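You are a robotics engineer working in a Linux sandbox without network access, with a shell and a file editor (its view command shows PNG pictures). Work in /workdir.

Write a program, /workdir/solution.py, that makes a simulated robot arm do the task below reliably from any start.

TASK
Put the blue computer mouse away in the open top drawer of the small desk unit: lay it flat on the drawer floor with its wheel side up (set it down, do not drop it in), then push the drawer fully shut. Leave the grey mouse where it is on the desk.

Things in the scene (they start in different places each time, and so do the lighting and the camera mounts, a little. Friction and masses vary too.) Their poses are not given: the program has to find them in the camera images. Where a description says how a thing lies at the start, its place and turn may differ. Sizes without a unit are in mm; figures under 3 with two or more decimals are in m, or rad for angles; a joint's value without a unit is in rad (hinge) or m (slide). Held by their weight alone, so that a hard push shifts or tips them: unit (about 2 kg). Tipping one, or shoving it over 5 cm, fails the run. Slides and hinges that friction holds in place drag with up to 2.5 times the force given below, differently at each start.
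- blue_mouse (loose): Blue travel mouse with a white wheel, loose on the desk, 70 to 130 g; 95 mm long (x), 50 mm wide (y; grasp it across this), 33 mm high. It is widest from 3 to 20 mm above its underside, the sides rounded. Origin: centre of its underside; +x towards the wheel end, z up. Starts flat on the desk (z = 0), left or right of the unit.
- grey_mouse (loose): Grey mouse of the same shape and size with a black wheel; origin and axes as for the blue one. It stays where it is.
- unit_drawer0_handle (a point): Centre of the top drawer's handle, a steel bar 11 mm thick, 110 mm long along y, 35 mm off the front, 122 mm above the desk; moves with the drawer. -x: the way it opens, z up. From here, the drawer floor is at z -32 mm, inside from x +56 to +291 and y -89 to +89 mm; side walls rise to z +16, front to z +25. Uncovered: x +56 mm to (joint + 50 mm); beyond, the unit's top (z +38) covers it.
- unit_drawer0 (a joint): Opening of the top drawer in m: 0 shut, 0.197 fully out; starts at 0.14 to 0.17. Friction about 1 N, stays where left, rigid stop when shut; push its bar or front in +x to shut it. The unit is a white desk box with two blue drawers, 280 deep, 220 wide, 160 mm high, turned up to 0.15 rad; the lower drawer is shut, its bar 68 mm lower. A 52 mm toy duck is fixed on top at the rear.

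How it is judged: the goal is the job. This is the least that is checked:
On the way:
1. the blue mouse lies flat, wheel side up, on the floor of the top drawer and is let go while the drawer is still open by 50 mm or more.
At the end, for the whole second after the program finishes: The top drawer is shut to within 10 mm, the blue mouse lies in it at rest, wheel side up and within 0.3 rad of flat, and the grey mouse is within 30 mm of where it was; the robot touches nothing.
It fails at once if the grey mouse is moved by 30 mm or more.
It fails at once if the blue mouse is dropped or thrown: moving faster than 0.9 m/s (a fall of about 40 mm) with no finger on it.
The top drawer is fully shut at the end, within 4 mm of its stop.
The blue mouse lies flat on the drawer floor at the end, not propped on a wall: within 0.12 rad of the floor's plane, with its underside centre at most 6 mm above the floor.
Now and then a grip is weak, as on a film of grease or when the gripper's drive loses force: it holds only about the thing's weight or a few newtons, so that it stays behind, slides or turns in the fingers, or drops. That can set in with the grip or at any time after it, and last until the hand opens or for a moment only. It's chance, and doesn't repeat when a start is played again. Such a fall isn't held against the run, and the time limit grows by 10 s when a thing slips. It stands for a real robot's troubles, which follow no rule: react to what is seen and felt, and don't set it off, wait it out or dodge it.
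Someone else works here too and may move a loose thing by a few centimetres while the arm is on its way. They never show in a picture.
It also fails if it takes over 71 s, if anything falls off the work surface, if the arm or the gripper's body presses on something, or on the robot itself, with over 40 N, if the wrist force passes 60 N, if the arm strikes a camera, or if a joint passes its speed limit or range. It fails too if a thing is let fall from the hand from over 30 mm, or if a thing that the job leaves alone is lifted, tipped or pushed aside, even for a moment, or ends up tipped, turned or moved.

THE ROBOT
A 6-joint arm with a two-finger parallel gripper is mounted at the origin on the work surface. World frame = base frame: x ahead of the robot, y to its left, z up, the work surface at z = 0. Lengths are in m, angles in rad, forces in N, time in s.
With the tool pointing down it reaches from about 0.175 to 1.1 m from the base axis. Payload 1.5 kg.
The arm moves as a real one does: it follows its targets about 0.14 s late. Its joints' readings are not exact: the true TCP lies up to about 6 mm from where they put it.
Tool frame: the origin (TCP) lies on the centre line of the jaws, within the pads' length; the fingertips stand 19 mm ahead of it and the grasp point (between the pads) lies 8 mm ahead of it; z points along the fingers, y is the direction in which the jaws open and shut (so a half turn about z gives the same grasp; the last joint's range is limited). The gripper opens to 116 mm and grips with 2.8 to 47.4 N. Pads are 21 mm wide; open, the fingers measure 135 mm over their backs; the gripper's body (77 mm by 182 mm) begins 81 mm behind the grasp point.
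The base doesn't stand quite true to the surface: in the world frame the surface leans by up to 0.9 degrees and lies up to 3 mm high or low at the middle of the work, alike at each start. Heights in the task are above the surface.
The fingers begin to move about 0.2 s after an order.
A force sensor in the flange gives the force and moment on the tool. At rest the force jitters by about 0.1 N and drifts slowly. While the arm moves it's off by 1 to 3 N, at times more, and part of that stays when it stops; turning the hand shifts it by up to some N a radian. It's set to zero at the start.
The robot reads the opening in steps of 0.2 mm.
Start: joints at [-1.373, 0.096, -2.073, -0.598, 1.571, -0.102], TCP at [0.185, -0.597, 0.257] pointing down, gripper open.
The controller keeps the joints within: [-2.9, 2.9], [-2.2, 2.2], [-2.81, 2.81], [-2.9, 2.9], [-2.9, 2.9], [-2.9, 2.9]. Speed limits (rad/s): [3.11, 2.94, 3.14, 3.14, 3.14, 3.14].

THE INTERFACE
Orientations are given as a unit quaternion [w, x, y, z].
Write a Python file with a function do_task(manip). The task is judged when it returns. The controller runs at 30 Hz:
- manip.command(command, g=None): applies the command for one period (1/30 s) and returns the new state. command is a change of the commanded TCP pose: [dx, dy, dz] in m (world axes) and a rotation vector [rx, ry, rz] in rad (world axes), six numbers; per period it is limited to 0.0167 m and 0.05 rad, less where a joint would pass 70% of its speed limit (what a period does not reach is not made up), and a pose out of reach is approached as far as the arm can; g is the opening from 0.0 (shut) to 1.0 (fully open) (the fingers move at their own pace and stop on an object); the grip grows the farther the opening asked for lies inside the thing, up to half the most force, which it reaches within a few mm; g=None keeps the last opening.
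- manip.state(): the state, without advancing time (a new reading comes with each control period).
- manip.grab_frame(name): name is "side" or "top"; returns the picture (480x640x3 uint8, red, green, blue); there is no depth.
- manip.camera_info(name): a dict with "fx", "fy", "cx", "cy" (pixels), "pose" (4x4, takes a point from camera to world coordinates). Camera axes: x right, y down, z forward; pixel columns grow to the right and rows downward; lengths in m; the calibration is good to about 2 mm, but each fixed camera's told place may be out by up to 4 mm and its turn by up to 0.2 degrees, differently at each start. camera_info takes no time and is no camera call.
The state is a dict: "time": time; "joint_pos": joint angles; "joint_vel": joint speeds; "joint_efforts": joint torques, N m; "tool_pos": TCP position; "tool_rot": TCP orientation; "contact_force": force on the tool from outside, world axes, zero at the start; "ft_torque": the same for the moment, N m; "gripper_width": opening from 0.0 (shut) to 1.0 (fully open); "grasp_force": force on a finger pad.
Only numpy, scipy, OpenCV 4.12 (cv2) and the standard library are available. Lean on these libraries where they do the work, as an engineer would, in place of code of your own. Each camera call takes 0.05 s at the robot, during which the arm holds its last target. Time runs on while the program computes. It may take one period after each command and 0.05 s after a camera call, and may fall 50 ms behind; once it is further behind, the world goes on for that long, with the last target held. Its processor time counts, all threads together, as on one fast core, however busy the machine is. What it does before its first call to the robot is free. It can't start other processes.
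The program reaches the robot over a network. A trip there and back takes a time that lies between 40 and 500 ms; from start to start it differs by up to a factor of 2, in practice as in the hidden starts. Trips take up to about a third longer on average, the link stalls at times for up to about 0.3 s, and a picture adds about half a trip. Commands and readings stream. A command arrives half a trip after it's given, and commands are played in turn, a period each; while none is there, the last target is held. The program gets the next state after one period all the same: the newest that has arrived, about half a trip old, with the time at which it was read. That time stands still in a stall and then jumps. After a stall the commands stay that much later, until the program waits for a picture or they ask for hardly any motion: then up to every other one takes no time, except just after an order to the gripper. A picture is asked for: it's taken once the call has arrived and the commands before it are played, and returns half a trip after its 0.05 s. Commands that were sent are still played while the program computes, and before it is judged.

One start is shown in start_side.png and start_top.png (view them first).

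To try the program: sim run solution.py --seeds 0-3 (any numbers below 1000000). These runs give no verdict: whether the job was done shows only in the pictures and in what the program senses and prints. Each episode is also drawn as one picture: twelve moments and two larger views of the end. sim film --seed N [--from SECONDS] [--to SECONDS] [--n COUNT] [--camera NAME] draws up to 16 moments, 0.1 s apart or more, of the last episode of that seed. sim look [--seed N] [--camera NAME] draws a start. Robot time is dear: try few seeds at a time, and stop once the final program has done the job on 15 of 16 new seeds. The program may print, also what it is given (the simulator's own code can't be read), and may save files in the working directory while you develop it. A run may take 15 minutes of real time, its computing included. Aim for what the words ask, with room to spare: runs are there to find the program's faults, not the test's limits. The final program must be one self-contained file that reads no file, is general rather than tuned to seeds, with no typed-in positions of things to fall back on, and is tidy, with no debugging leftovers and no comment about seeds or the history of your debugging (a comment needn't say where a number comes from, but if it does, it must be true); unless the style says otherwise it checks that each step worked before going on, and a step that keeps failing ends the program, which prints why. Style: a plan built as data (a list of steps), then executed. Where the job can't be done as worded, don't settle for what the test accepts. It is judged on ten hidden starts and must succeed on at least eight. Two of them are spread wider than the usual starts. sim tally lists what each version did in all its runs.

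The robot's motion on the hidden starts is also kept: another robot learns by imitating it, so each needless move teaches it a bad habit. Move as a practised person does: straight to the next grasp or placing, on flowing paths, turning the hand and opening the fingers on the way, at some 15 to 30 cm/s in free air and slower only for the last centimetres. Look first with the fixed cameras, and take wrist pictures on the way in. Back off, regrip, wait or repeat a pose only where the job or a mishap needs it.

View /workdir/start_side.png

View /workdir/start_top.png

```bash
cd /workdir; ls -la; sim --help; sim run --help; sim look --help; sim film --help; nproc; python3 -c "import cv2,scipy,numpy;print(cv2.__version__,scipy.__version__,numpy.__version__)"
```

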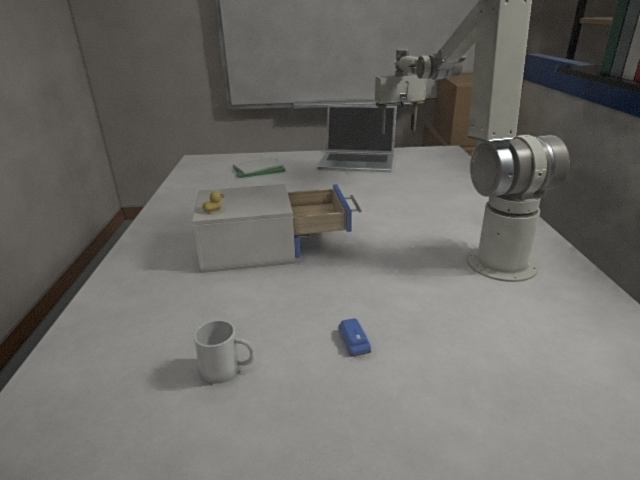

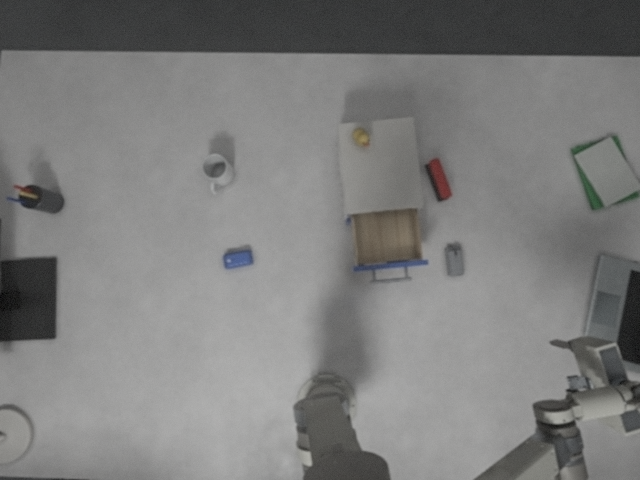

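```text
total 700
drwxr-xr-x  3 agent agent   4096 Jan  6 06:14 .
drwxr-xr-x 23 root  root    4096 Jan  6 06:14 ..
drwxr-xr-x  2 agent agent   4096 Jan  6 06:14 pics
-rw-r--r--  1 agent agent 347403 Jan  1  1970 start_side.png
-rw-r--r--  1 agent agent 352332 Jan  1  1970 start_top.png
usage: sim [-h] {run,look,film,tally} ...

positional arguments:
  {run,look,film,tally}

options:
  -h, --help            show this help message and exit
usage: sim run [-h] [--seeds SEEDS] [--film] program

positional arguments:
  program

options:
  -h, --help     show this help message and exit
  --seeds SEEDS
  --film
usage: sim look [-h] [--seed SEED] [--camera CAMERA]

options:
  -h, --help       show this help message and exit
  --seed SEED
  --camera CAMERA
usage: sim film [-h] [--seed SEED] [--from START] [--to STOP] [--n N]
                [--camera CAMERA]

options:
  -h, --help       show this help message and exit
  --seed SEED
  --from START
  --to STOP
  --n N
  --camera CAMERA
4
4.12.0 1.16.1 2.3.5
```

```bash
cd /workdir; mkdir -p dev; cat > dev/probe.py <<'E'
import numpy as np, cv2, pickle, time
def do_task(m):
    s=m.state(); print(s)
    d={}
    for n in("top","side"):
        d[n+'_info']=m.camera_info(n); print(d[n+'_info'])
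        d[n]=m.grab_frame(n); print(m.state()['time'])
    for n in("top","side"):
        d[n+'2']=m.grab_frame(n); print(m.state()['time'])
    pickle.dump(d,open('/workdir/dev/f_%d.pkl'%int(time.time()*1000),'wb'))
E
sim run dev/probe.py --seeds 0-1; sim look --seed 2; ls pics dev; sim tally
```

```text
seed 0: ran (2.12 s)
  peaks (forces smoothed over 0.04 s; joint_speed as a share of its limit): {'wrist_N': 0.02, 'joint_speed': 0.0}
  printed:
    {'time': 0.0, 'joint_pos': array([-1.37251108,  0.09601938, -2.07380896, -0.59747362,  1.57079861,
           -0.10252154]), 'joint_vel': array([ 0.00088712, -0.0005339 , -0.00146668, -0.00171067, -0.00135813,
            0.00034015]), 'joint_efforts': array([ 1.21151926e-01, -2.09050624e+01,  2.05764695e+01, -2.35518694e+00,
            1.67994947e-03,  2.47341656e-03]), 'tool_pos': array([ 0.18505405, -0.59651996,  0.25669335]), 'tool_rot': array([-5.24814718e-04,  8.05074555e-01, -5.93173124e-01, -5.75947191e-04]), 'contact_force': array([0., 0., 0.]), 'ft_torque': array([-6.23532577e-05, -8.77330256e-04,  5.30706196e-04]), 'grasp_force': 0.0, 'gripper_width': 0.9992932253059819}
    {'fx': 389.55075096467067, 'fy': 389.55075096467067, 'cx': 319.05325917062663, 'cy': 238.43474052415718, 'pose': array([[-0.00591589, -0.9949017 ,  0.10067574,  0.41587642],
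           [-0.99992305,  0.00478772, -0.01144389,  0.02500685],
           [ 0.01090354, -0.10073569, -0.99485347,  1.23367819],
           [ 0.        ,  0.        ,  0.        ,  1.        ]])}
    0.1583
    {'fx': 439.484679702679, 'fy': 439.484679702679, 'cx': 317.2490629219091, 'cy': 237.39265995904697, 'pose': array([[-0.99973013, -0.02259265,  0.00540681,  0.5274341 ],
           [-0.01507965,  0.45408722, -0.89082961,  1.03436986],
           [ 0.01767104, -0.89067074, -0.45430537,  0.61905501],
           [ 0.        ,  0.        ,  0.        ,  1.        ]])}
    0.35
    0.5667
    0.7667
seed 1: ran (2.18 s)
  peaks (forces smoothed over 0.04 s; joint_speed as a share of its limit): {'wrist_N': 0.02, 'joint_speed': 0.0}
  printed:
    {'time': 0.0, 'joint_pos': array([-1.37250111,  0.09602852, -2.07382286, -0.59748355,  1.57080142,
           -0.10249516]), 'joint_vel': array([-0.00027186,  0.0002831 , -0.00121949, -0.00108289,  0.00186696,
            0.00180252]), 'joint_efforts': array([ 1.22445350e-01, -2.09128837e+01,  2.05794215e+01, -2.35430116e+00,
            8.27095059e-03,  5.64195175e-03]), 'tool_pos': array([ 0.18505962, -0.59651306,  0.25668134]), 'tool_rot': array([-5.30257980e-04,  8.05069684e-01, -5.93179725e-01, -5.79865002e-04]), 'contact_force': array([0., 0., 0.]), 'ft_torque': array([0.01016876, 0.00677878, 0.0038317 ]), 'grasp_force': 0.0, 'gripper_width': 0.9992932253059819}
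    {'fx': 389.55075096467067, 'fy': 389.55075096467067, 'cx': 319.05325917062663, 'cy': 238.43474052415718, 'pose': array([[-0.02014699, -0.99373503,  0.10993085,  0.40086455],
           [-0.99977192,  0.01924515, -0.0092587 ,  0.03502181],
           [ 0.00708506, -0.11009231, -0.99389611,  1.2562527 ],
           [ 0.        ,  0.        ,  0.        ,  1.        ]])}
    0.1667
    {'fx': 439.484679702679, 'fy': 439.484679702679, 'cx': 317.2490629219091, 'cy': 237.39265995904697, 'pose': array([[-0.99977543,  0.02108416,  0.00213037,  0.52695786],
           [ 0.00787361,  0.46291309, -0.8863687 ,  1.04902987],
           [-0.01967452, -0.88615288, -0.46297514,  0.63310601],
           [ 0.        ,  0.        ,  0.        ,  1.        ]])}
    0.3917
    0.6
    0.8167
2 run
picture: /workdir/pics/look_1.png
dev:
f_1799216085877.pkl
f_1799216086015.pkl
probe.py

pics:
look_1.png
version 1, dev/probe.py: 2 runs, on seeds 0-1; peak wrist force 0 N, highest fall 0 mm, largest shift of a thing to be left alone 0 mm
The program as it stands hasn't run.
```

```bash
cd /workdir; for s in 3 4 5 6 7 8 9; do sim look --seed $s; done; python3 -c "
import cv2;print(cv2.imread('pics/look_1.png').shape)"
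```

View /workdir/pics/look_1.png

```text
picture: /workdir/pics/look_2.png
picture: /workdir/pics/look_3.png
picture: /workdir/pics/look_4.png
picture: /workdir/pics/look_5.png
picture: /workdir/pics/look_6.png
picture: /workdir/pics/look_7.png
picture: /workdir/pics/look_8.png
(480, 640, 3)
```

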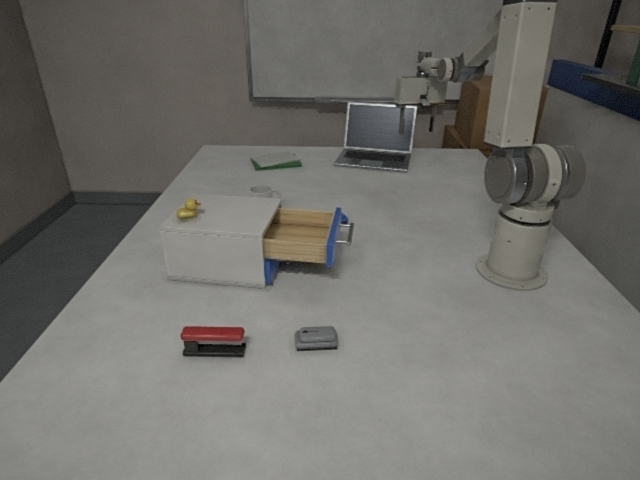

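```bash
cd /workdir; cat > dev/probe.py <<'E'
import numpy as np, cv2, pickle, time, glob
def do_task(m):
    d={}
    for n in("top","side"):
        d[n+'_info']=m.camera_info(n)
        d[n]=m.grab_frame(n)
    f='/workdir/dev/f_%d.pkl'%int(time.time()*1000)
    pickle.dump(d,open(f,'wb')); print(f, m.state()['time'])
E
sim run dev/probe.py --seeds 2-19 | grep -E "seed|pkl" | tee dev/log.txt
```

```text
seed 2: ran (1.7 s)
    /workdir/dev/f_1799216135260.pkl 0.35
seed 3: ran (1.61 s)
    /workdir/dev/f_1799216135258.pkl 0.275
seed 4: ran (1.62 s)
    /workdir/dev/f_1799216135384.pkl 0.2833
seed 5: ran (1.78 s)
    /workdir/dev/f_1799216135303.pkl 0.425
seed 6: ran (1.64 s)
    /workdir/dev/f_1799216140830.pkl 0.3
seed 7: ran (1.64 s)
    /workdir/dev/f_1799216140423.pkl 0.3
seed 8: ran (1.79 s)
    /workdir/dev/f_1799216140637.pkl 0.4333
seed 9: ran (1.62 s)
    /workdir/dev/f_1799216140768.pkl 0.2917
seed 10: ran (1.61 s)
    /workdir/dev/f_1799216146944.pkl 0.275
seed 11: ran (1.67 s)
    /workdir/dev/f_1799216147654.pkl 0.3333
seed 12: ran (1.77 s)
    /workdir/dev/f_1799216147297.pkl 0.4167
seed 13: ran (1.6 s)
    /workdir/dev/f_1799216147372.pkl 0.2667
seed 14: ran (1.6 s)
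    /workdir/dev/f_1799216153656.pkl 0.2667
seed 15: ran (1.62 s)
    /workdir/dev/f_1799216154220.pkl 0.2833
seed 16: ran (1.62 s)
    /workdir/dev/f_1799216153830.pkl 0.2833
seed 17: ran (1.64 s)
    /workdir/dev/f_1799216154466.pkl 0.3083
seed 18: ran (1.71 s)
    /workdir/dev/f_1799216159011.pkl 0.3583
seed 19: ran (1.69 s)
    /workdir/dev/f_1799216159263.pkl 0.35
```

```bash
cd /workdir/dev; mv f_1799216085877.pkl a.pkl; mv f_1799216086015.pkl b.pkl; python3 - <<'E'
import re,os,pickle,cv2,numpy as np
t=open('log.txt').read()
for s,f in re.findall(r'seed (\d+):.*\n\s+(\S+pkl)',t): os.rename(f,'s%s.pkl'%s)
for f in 'ab':
    d=pickle.load(open(f+'.pkl','rb')); os.rename(f+'.pkl','s0.pkl' if abs(d['top_info']['pose'][0,3]-.41587)<1e-3 else 's1.pkl')
D=[pickle.load(open('s%d.pkl'%i,'rb')) for i in range(20)]
for n,sl in(('top',np.s_[60:380,120:520]),('side',np.s_[120:440,80:480])):
    ims=[d[n][sl][...,::-1].copy() for d in D]
    for i,m in enumerate(ims): cv2.putText(m,str(i),(5,20),0,.7,(0,0,255),2)
    cv2.imwrite(n+'.png',np.vstack([np.hstack(ims[i:i+5]) for i in range(0,20,5)]))
E
```

View /workdir/dev/top.png

View /workdir/dev/side.png

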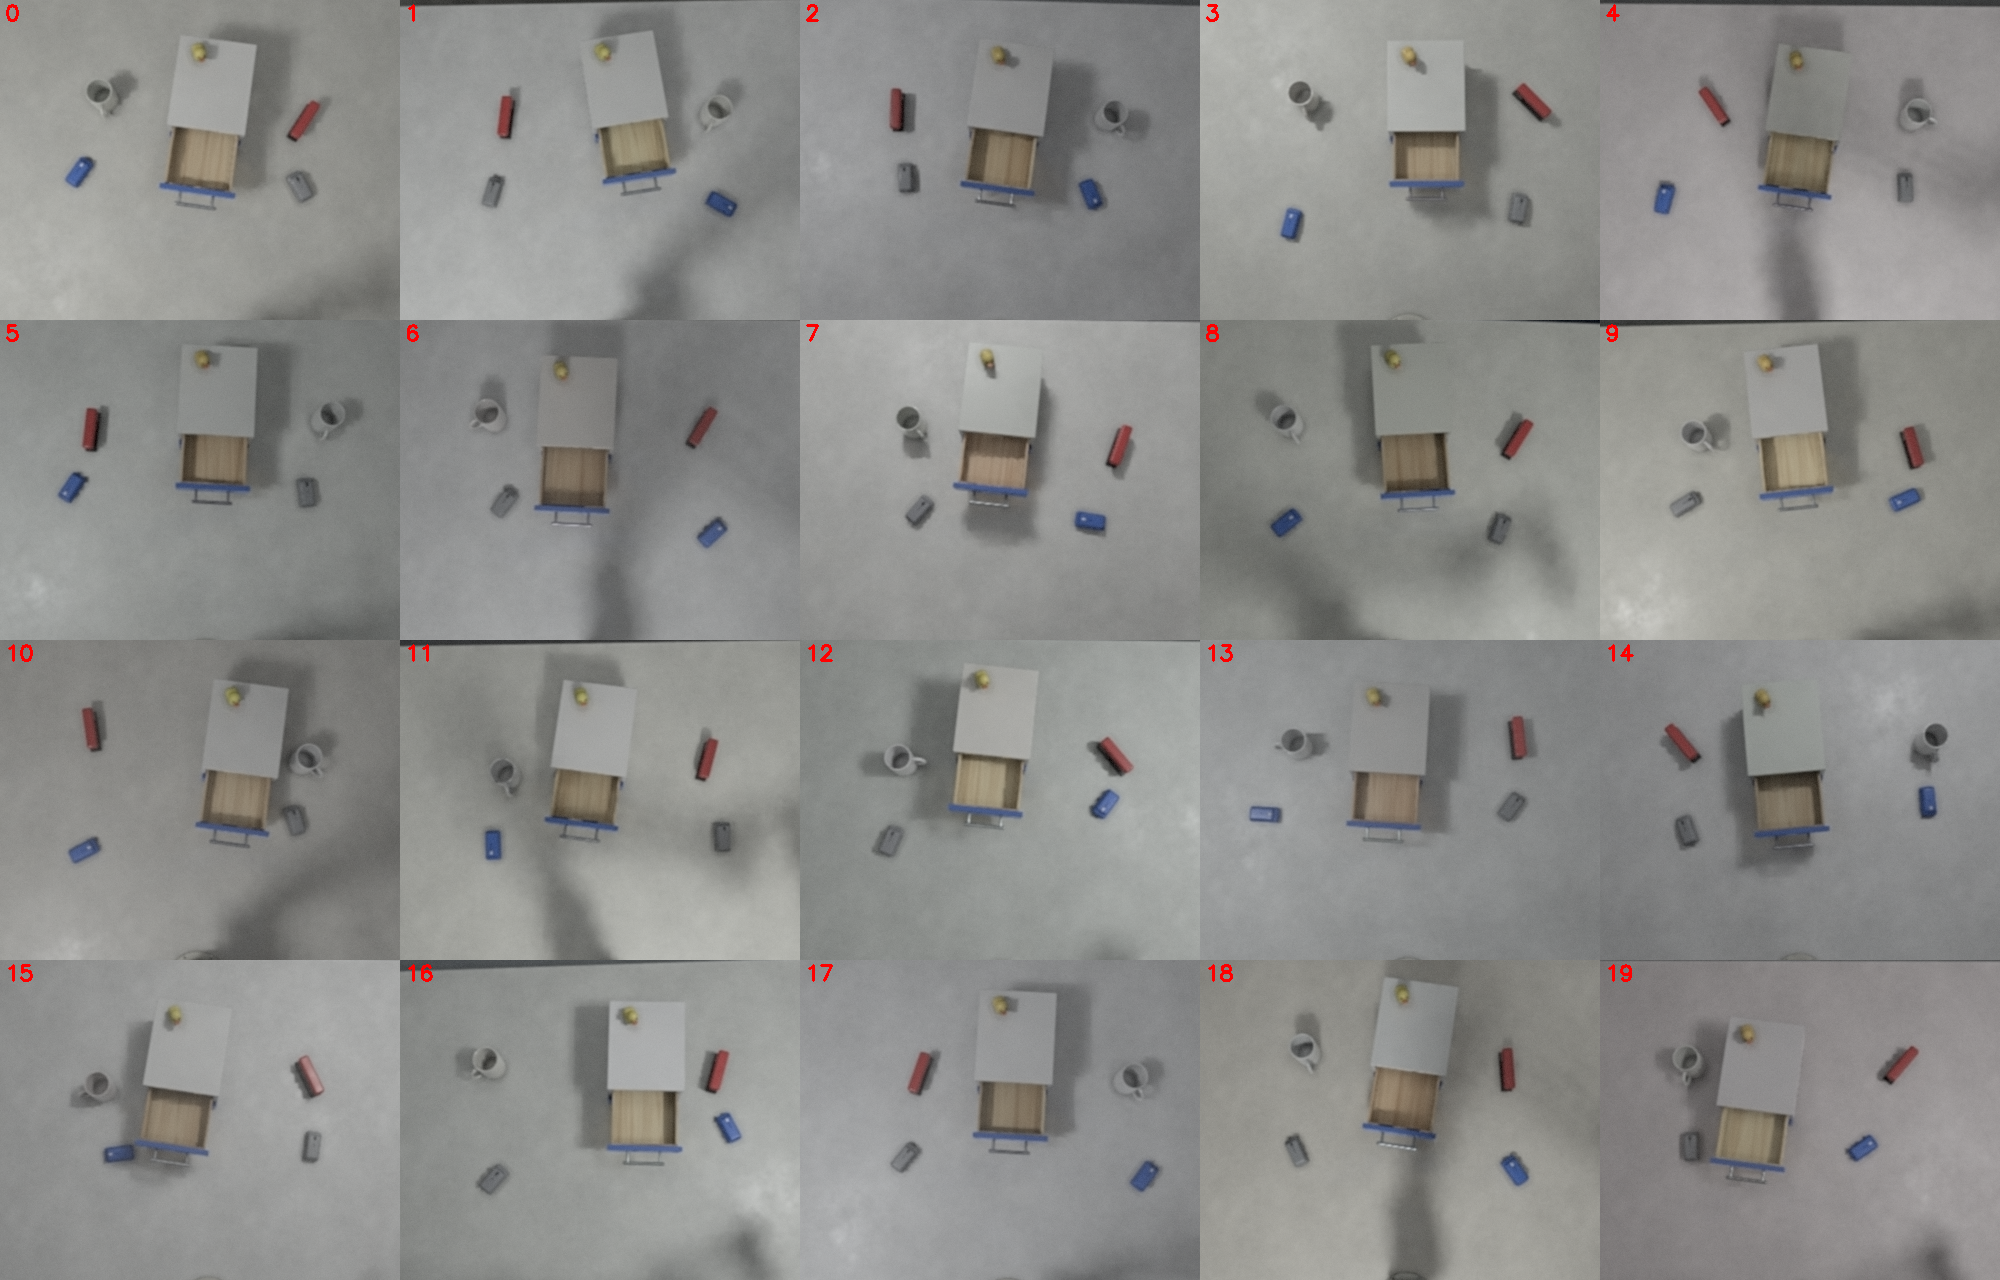

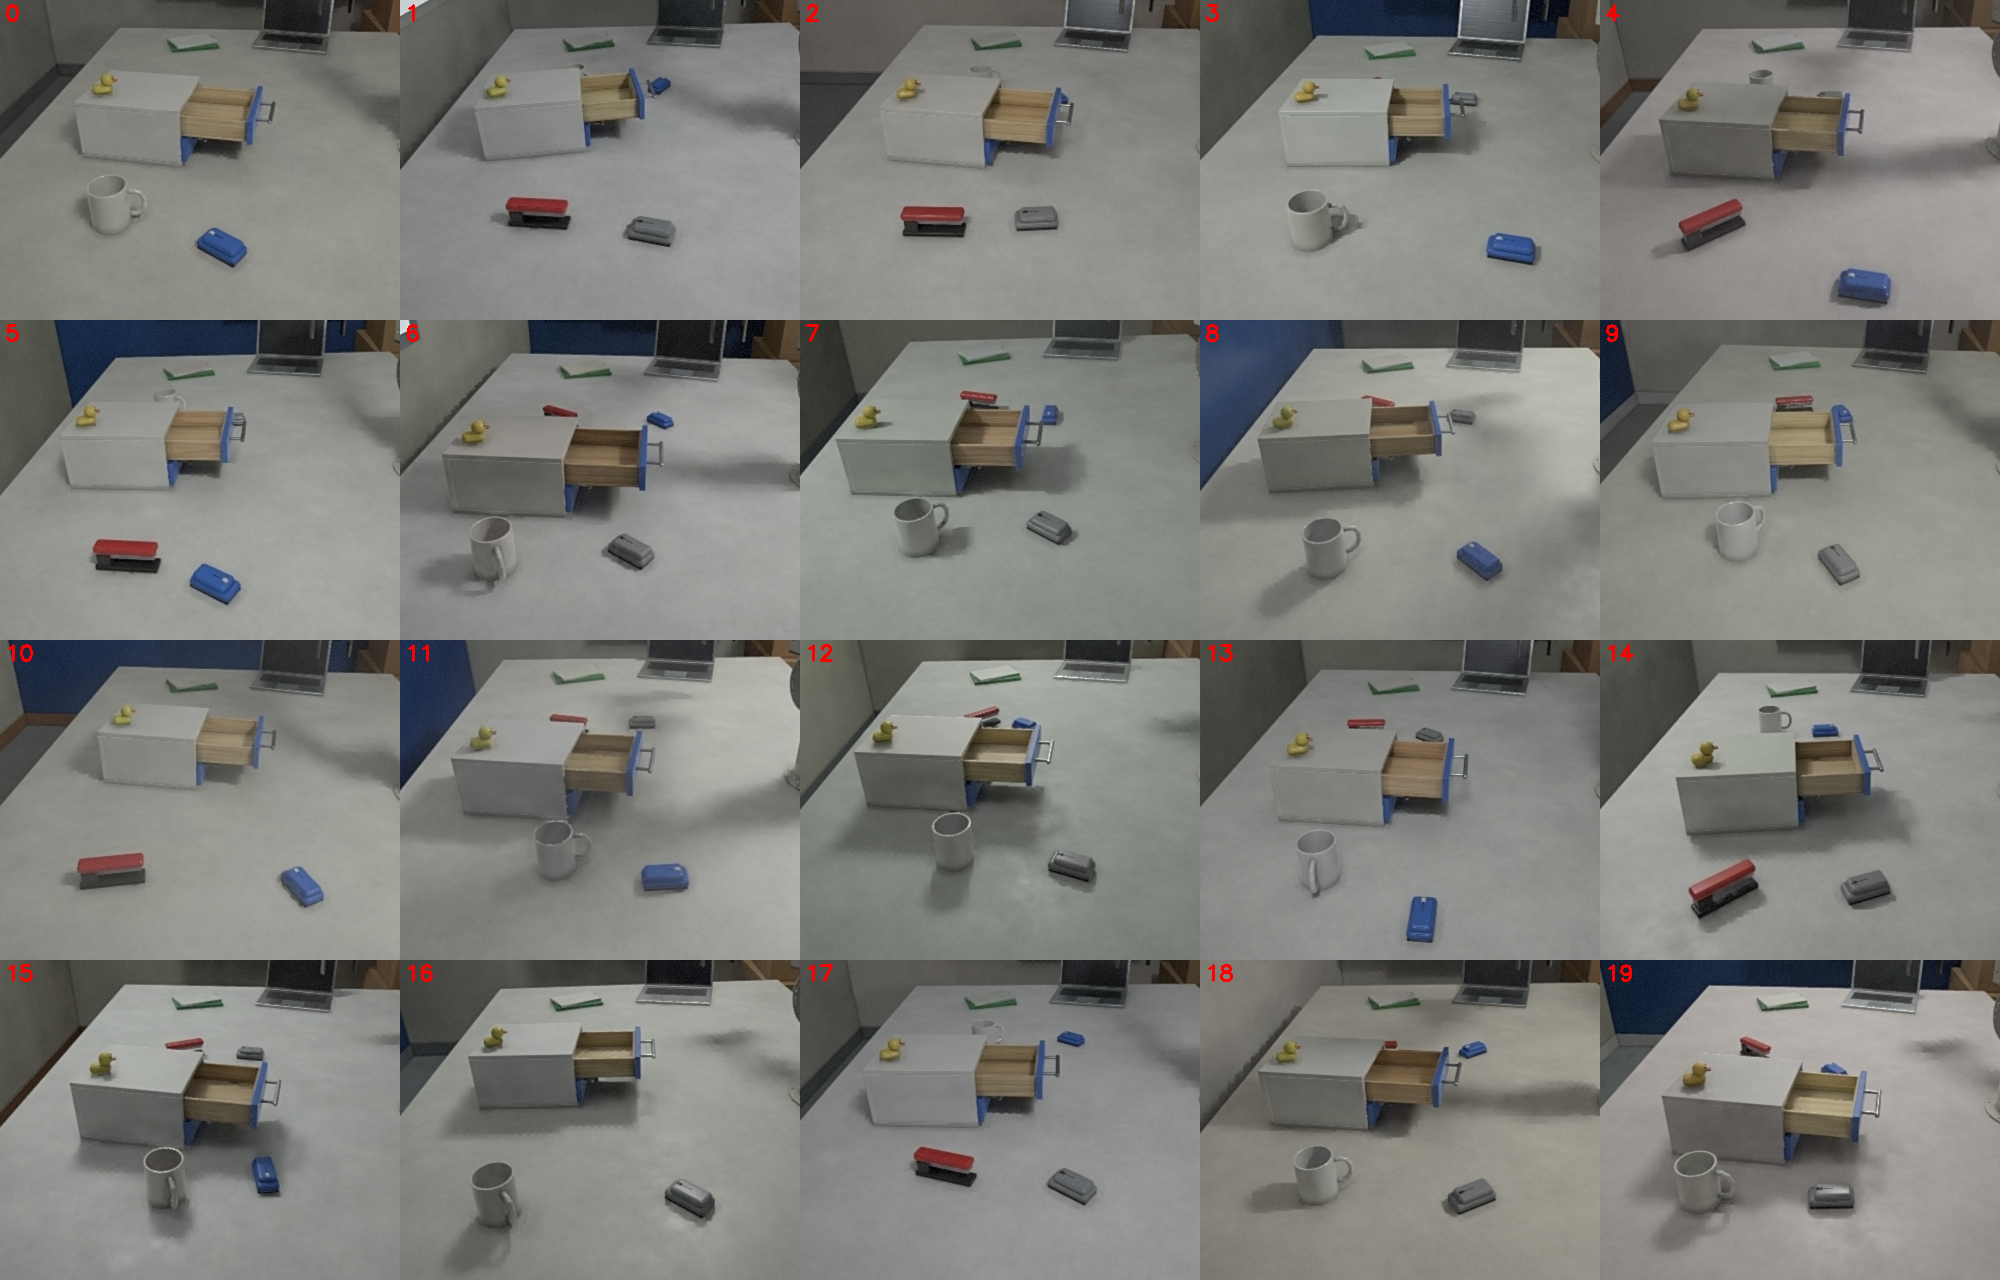

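```bash
cd /workdir/dev; python3 - <<'E'
import pickle,cv2,numpy as np
D=[pickle.load(open('s%d.pkl'%i,'rb')) for i in range(20)]
def z(i,n,x,y,w,h,k): return cv2.resize(D[i][n][y:y+h,x:x+w,::-1],None,fx=k,fy=k,interpolation=cv2.INTER_CUBIC)
cv2.imwrite('z.png',np.vstack([np.hstack([z(15,'top',205,150,150,130,6),z(15,'side',240,190,150,130,6)]),np.hstack([z(3,'side',350,330,90,78,10),z(13,'side',260,360,90,78,10)])]))
E
```

View /workdir/dev/z.png

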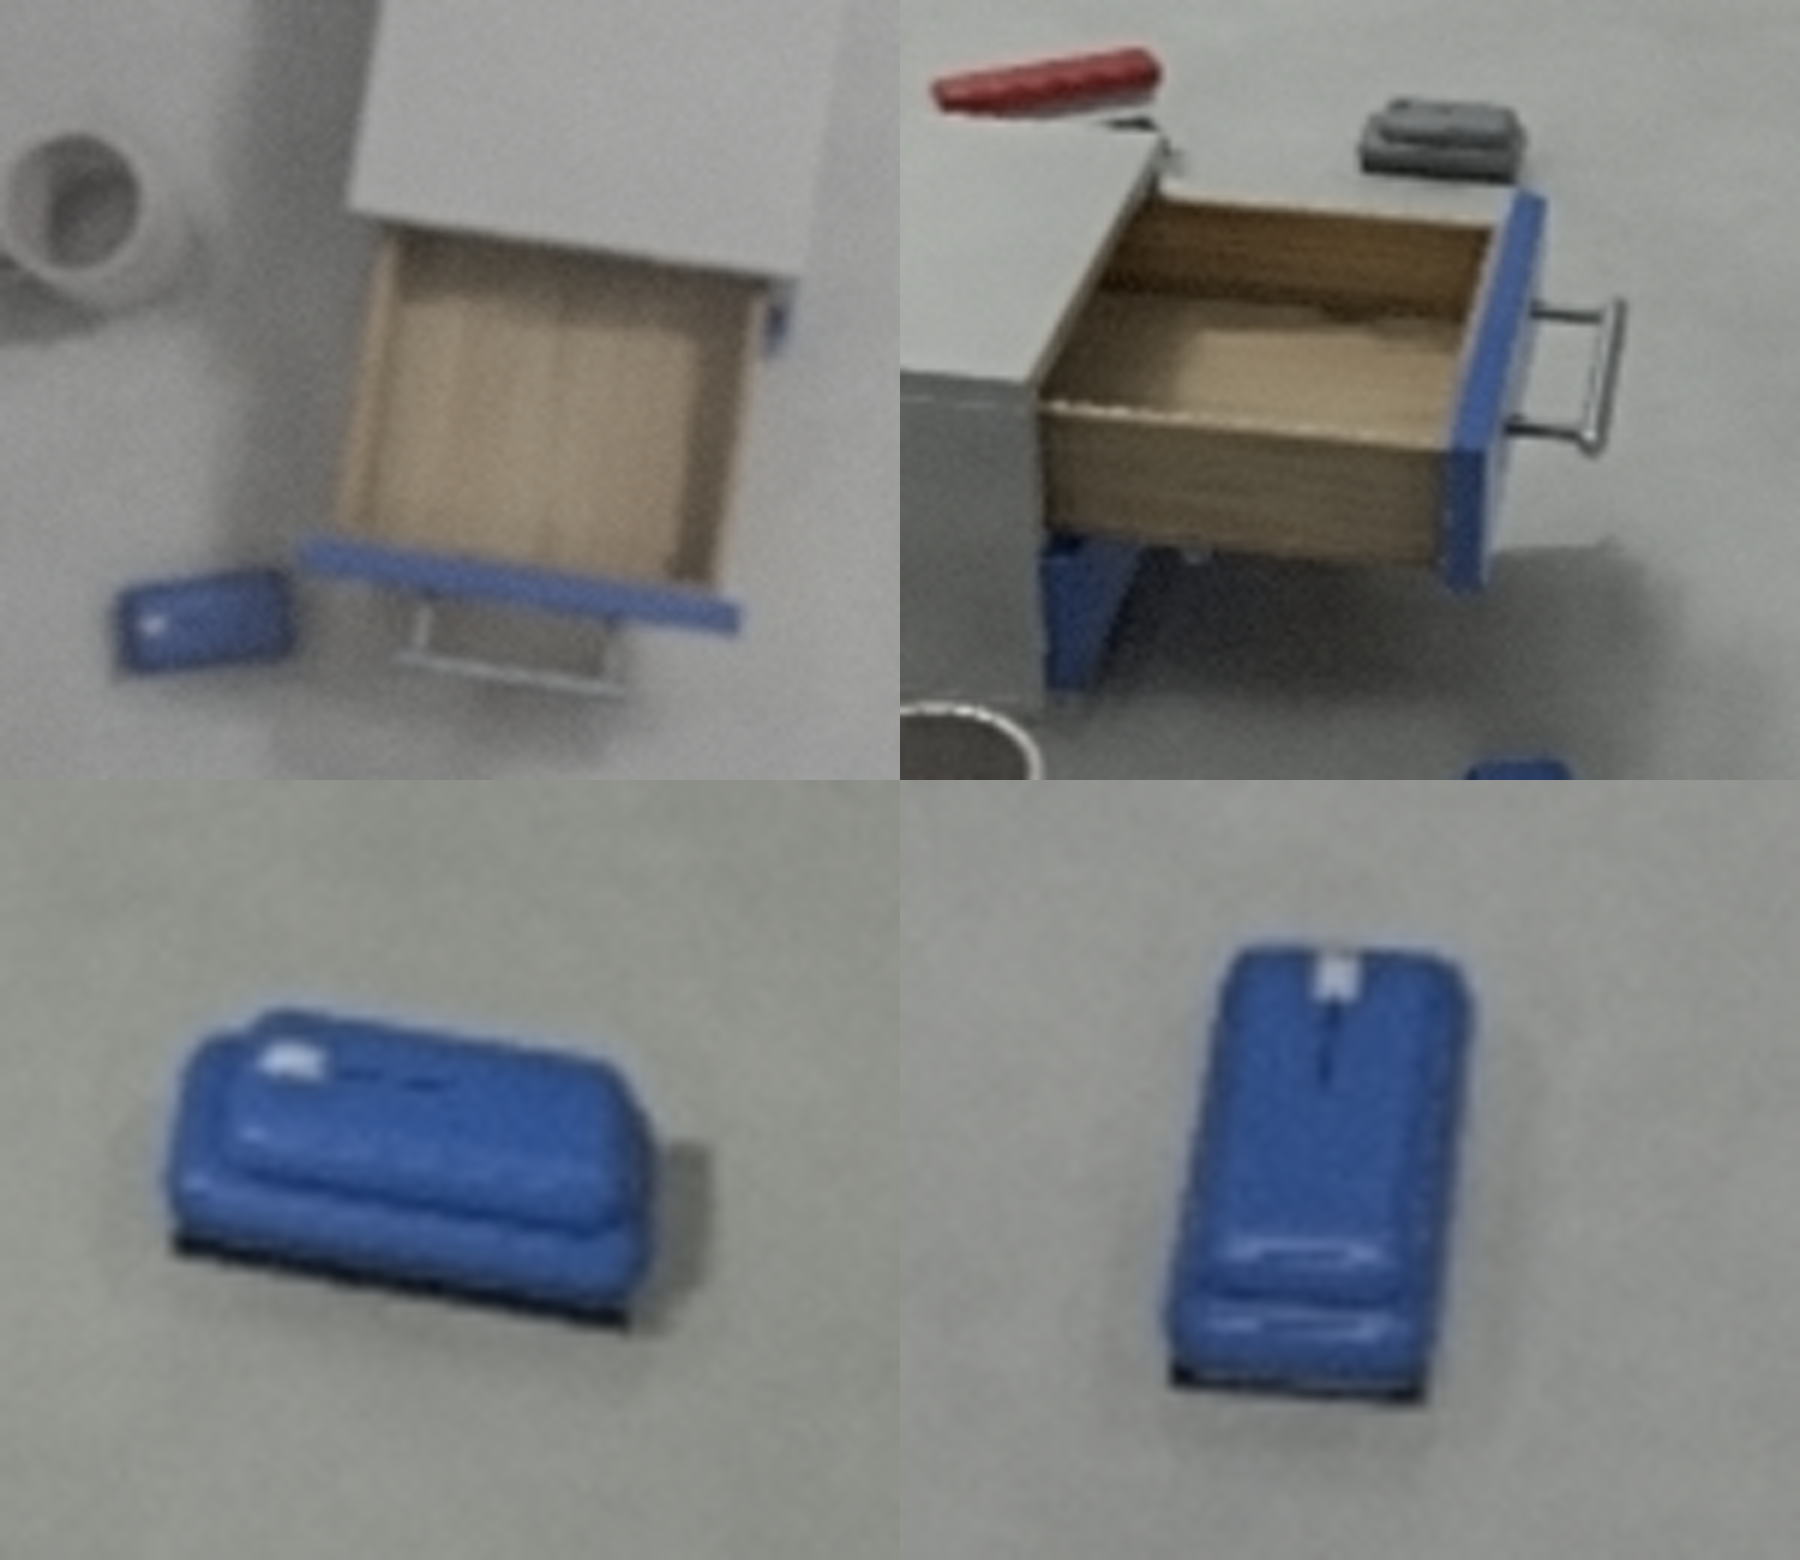

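```bash
cd /workdir; mkdir -p dev/looks; time (for s in $(seq 100 179); do f=$(sim look --seed $s --camera top | sed 's/picture: //'); mv $f dev/looks/t$s.png; done); ls dev/looks | wc -l
```

```bash
cd /workdir/dev; cat > fit0.py <<'E'
import pickle,cv2,numpy as np
from scipy.optimize import least_squares
D=[pickle.load(open('s%d.pkl'%i,'rb')) for i in range(20)]
def rect(d,n,z,x0=.25,x1=.95,y0=-.5,y1=.5,r=.002):
    c=d[n+'_info'];X,Y=np.meshgrid(np.arange(x1,x0,-r),np.arange(y1,y0,-r),indexing='ij')
    P=(np.stack([X,Y,X*0+z],-1)-c['pose'][:3,3])@c['pose'][:3,:3]
    return cv2.remap(d[n],(P[...,0]/P[...,2]*c['fx']+c['cx']).astype('f4'),(P[...,1]/P[...,2]*c['fy']+c['cy']).astype('f4'),cv2.INTER_LINEAR)
rows=[]
for n,sl in(('top',np.s_[60:380,120:520]),('side',np.s_[120:440,80:480])):
  for f in (0,1):
    ims=[]
    for i in (2,8,9,13,15):
        a=cv2.GaussianBlur(D[i][n].astype('f4'),(0,0),.7)[sl]
        b=(a[...,2]-a[...,0]) if f==0 else (a[...,2]-a[...,0])/(a[...,2]+a[...,0]+20)*200
        ims.append(np.clip(128+b*1.5,0,255).astype('u1'))
    rows.append(np.hstack(ims))
cv2.imwrite('z.png',np.vstack(rows))
E
python3 fit0.py
```

View /workdir/dev/z.png

```text
80

real	2m35.173s
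user	0m3.545s
sys	0m1.502s
```

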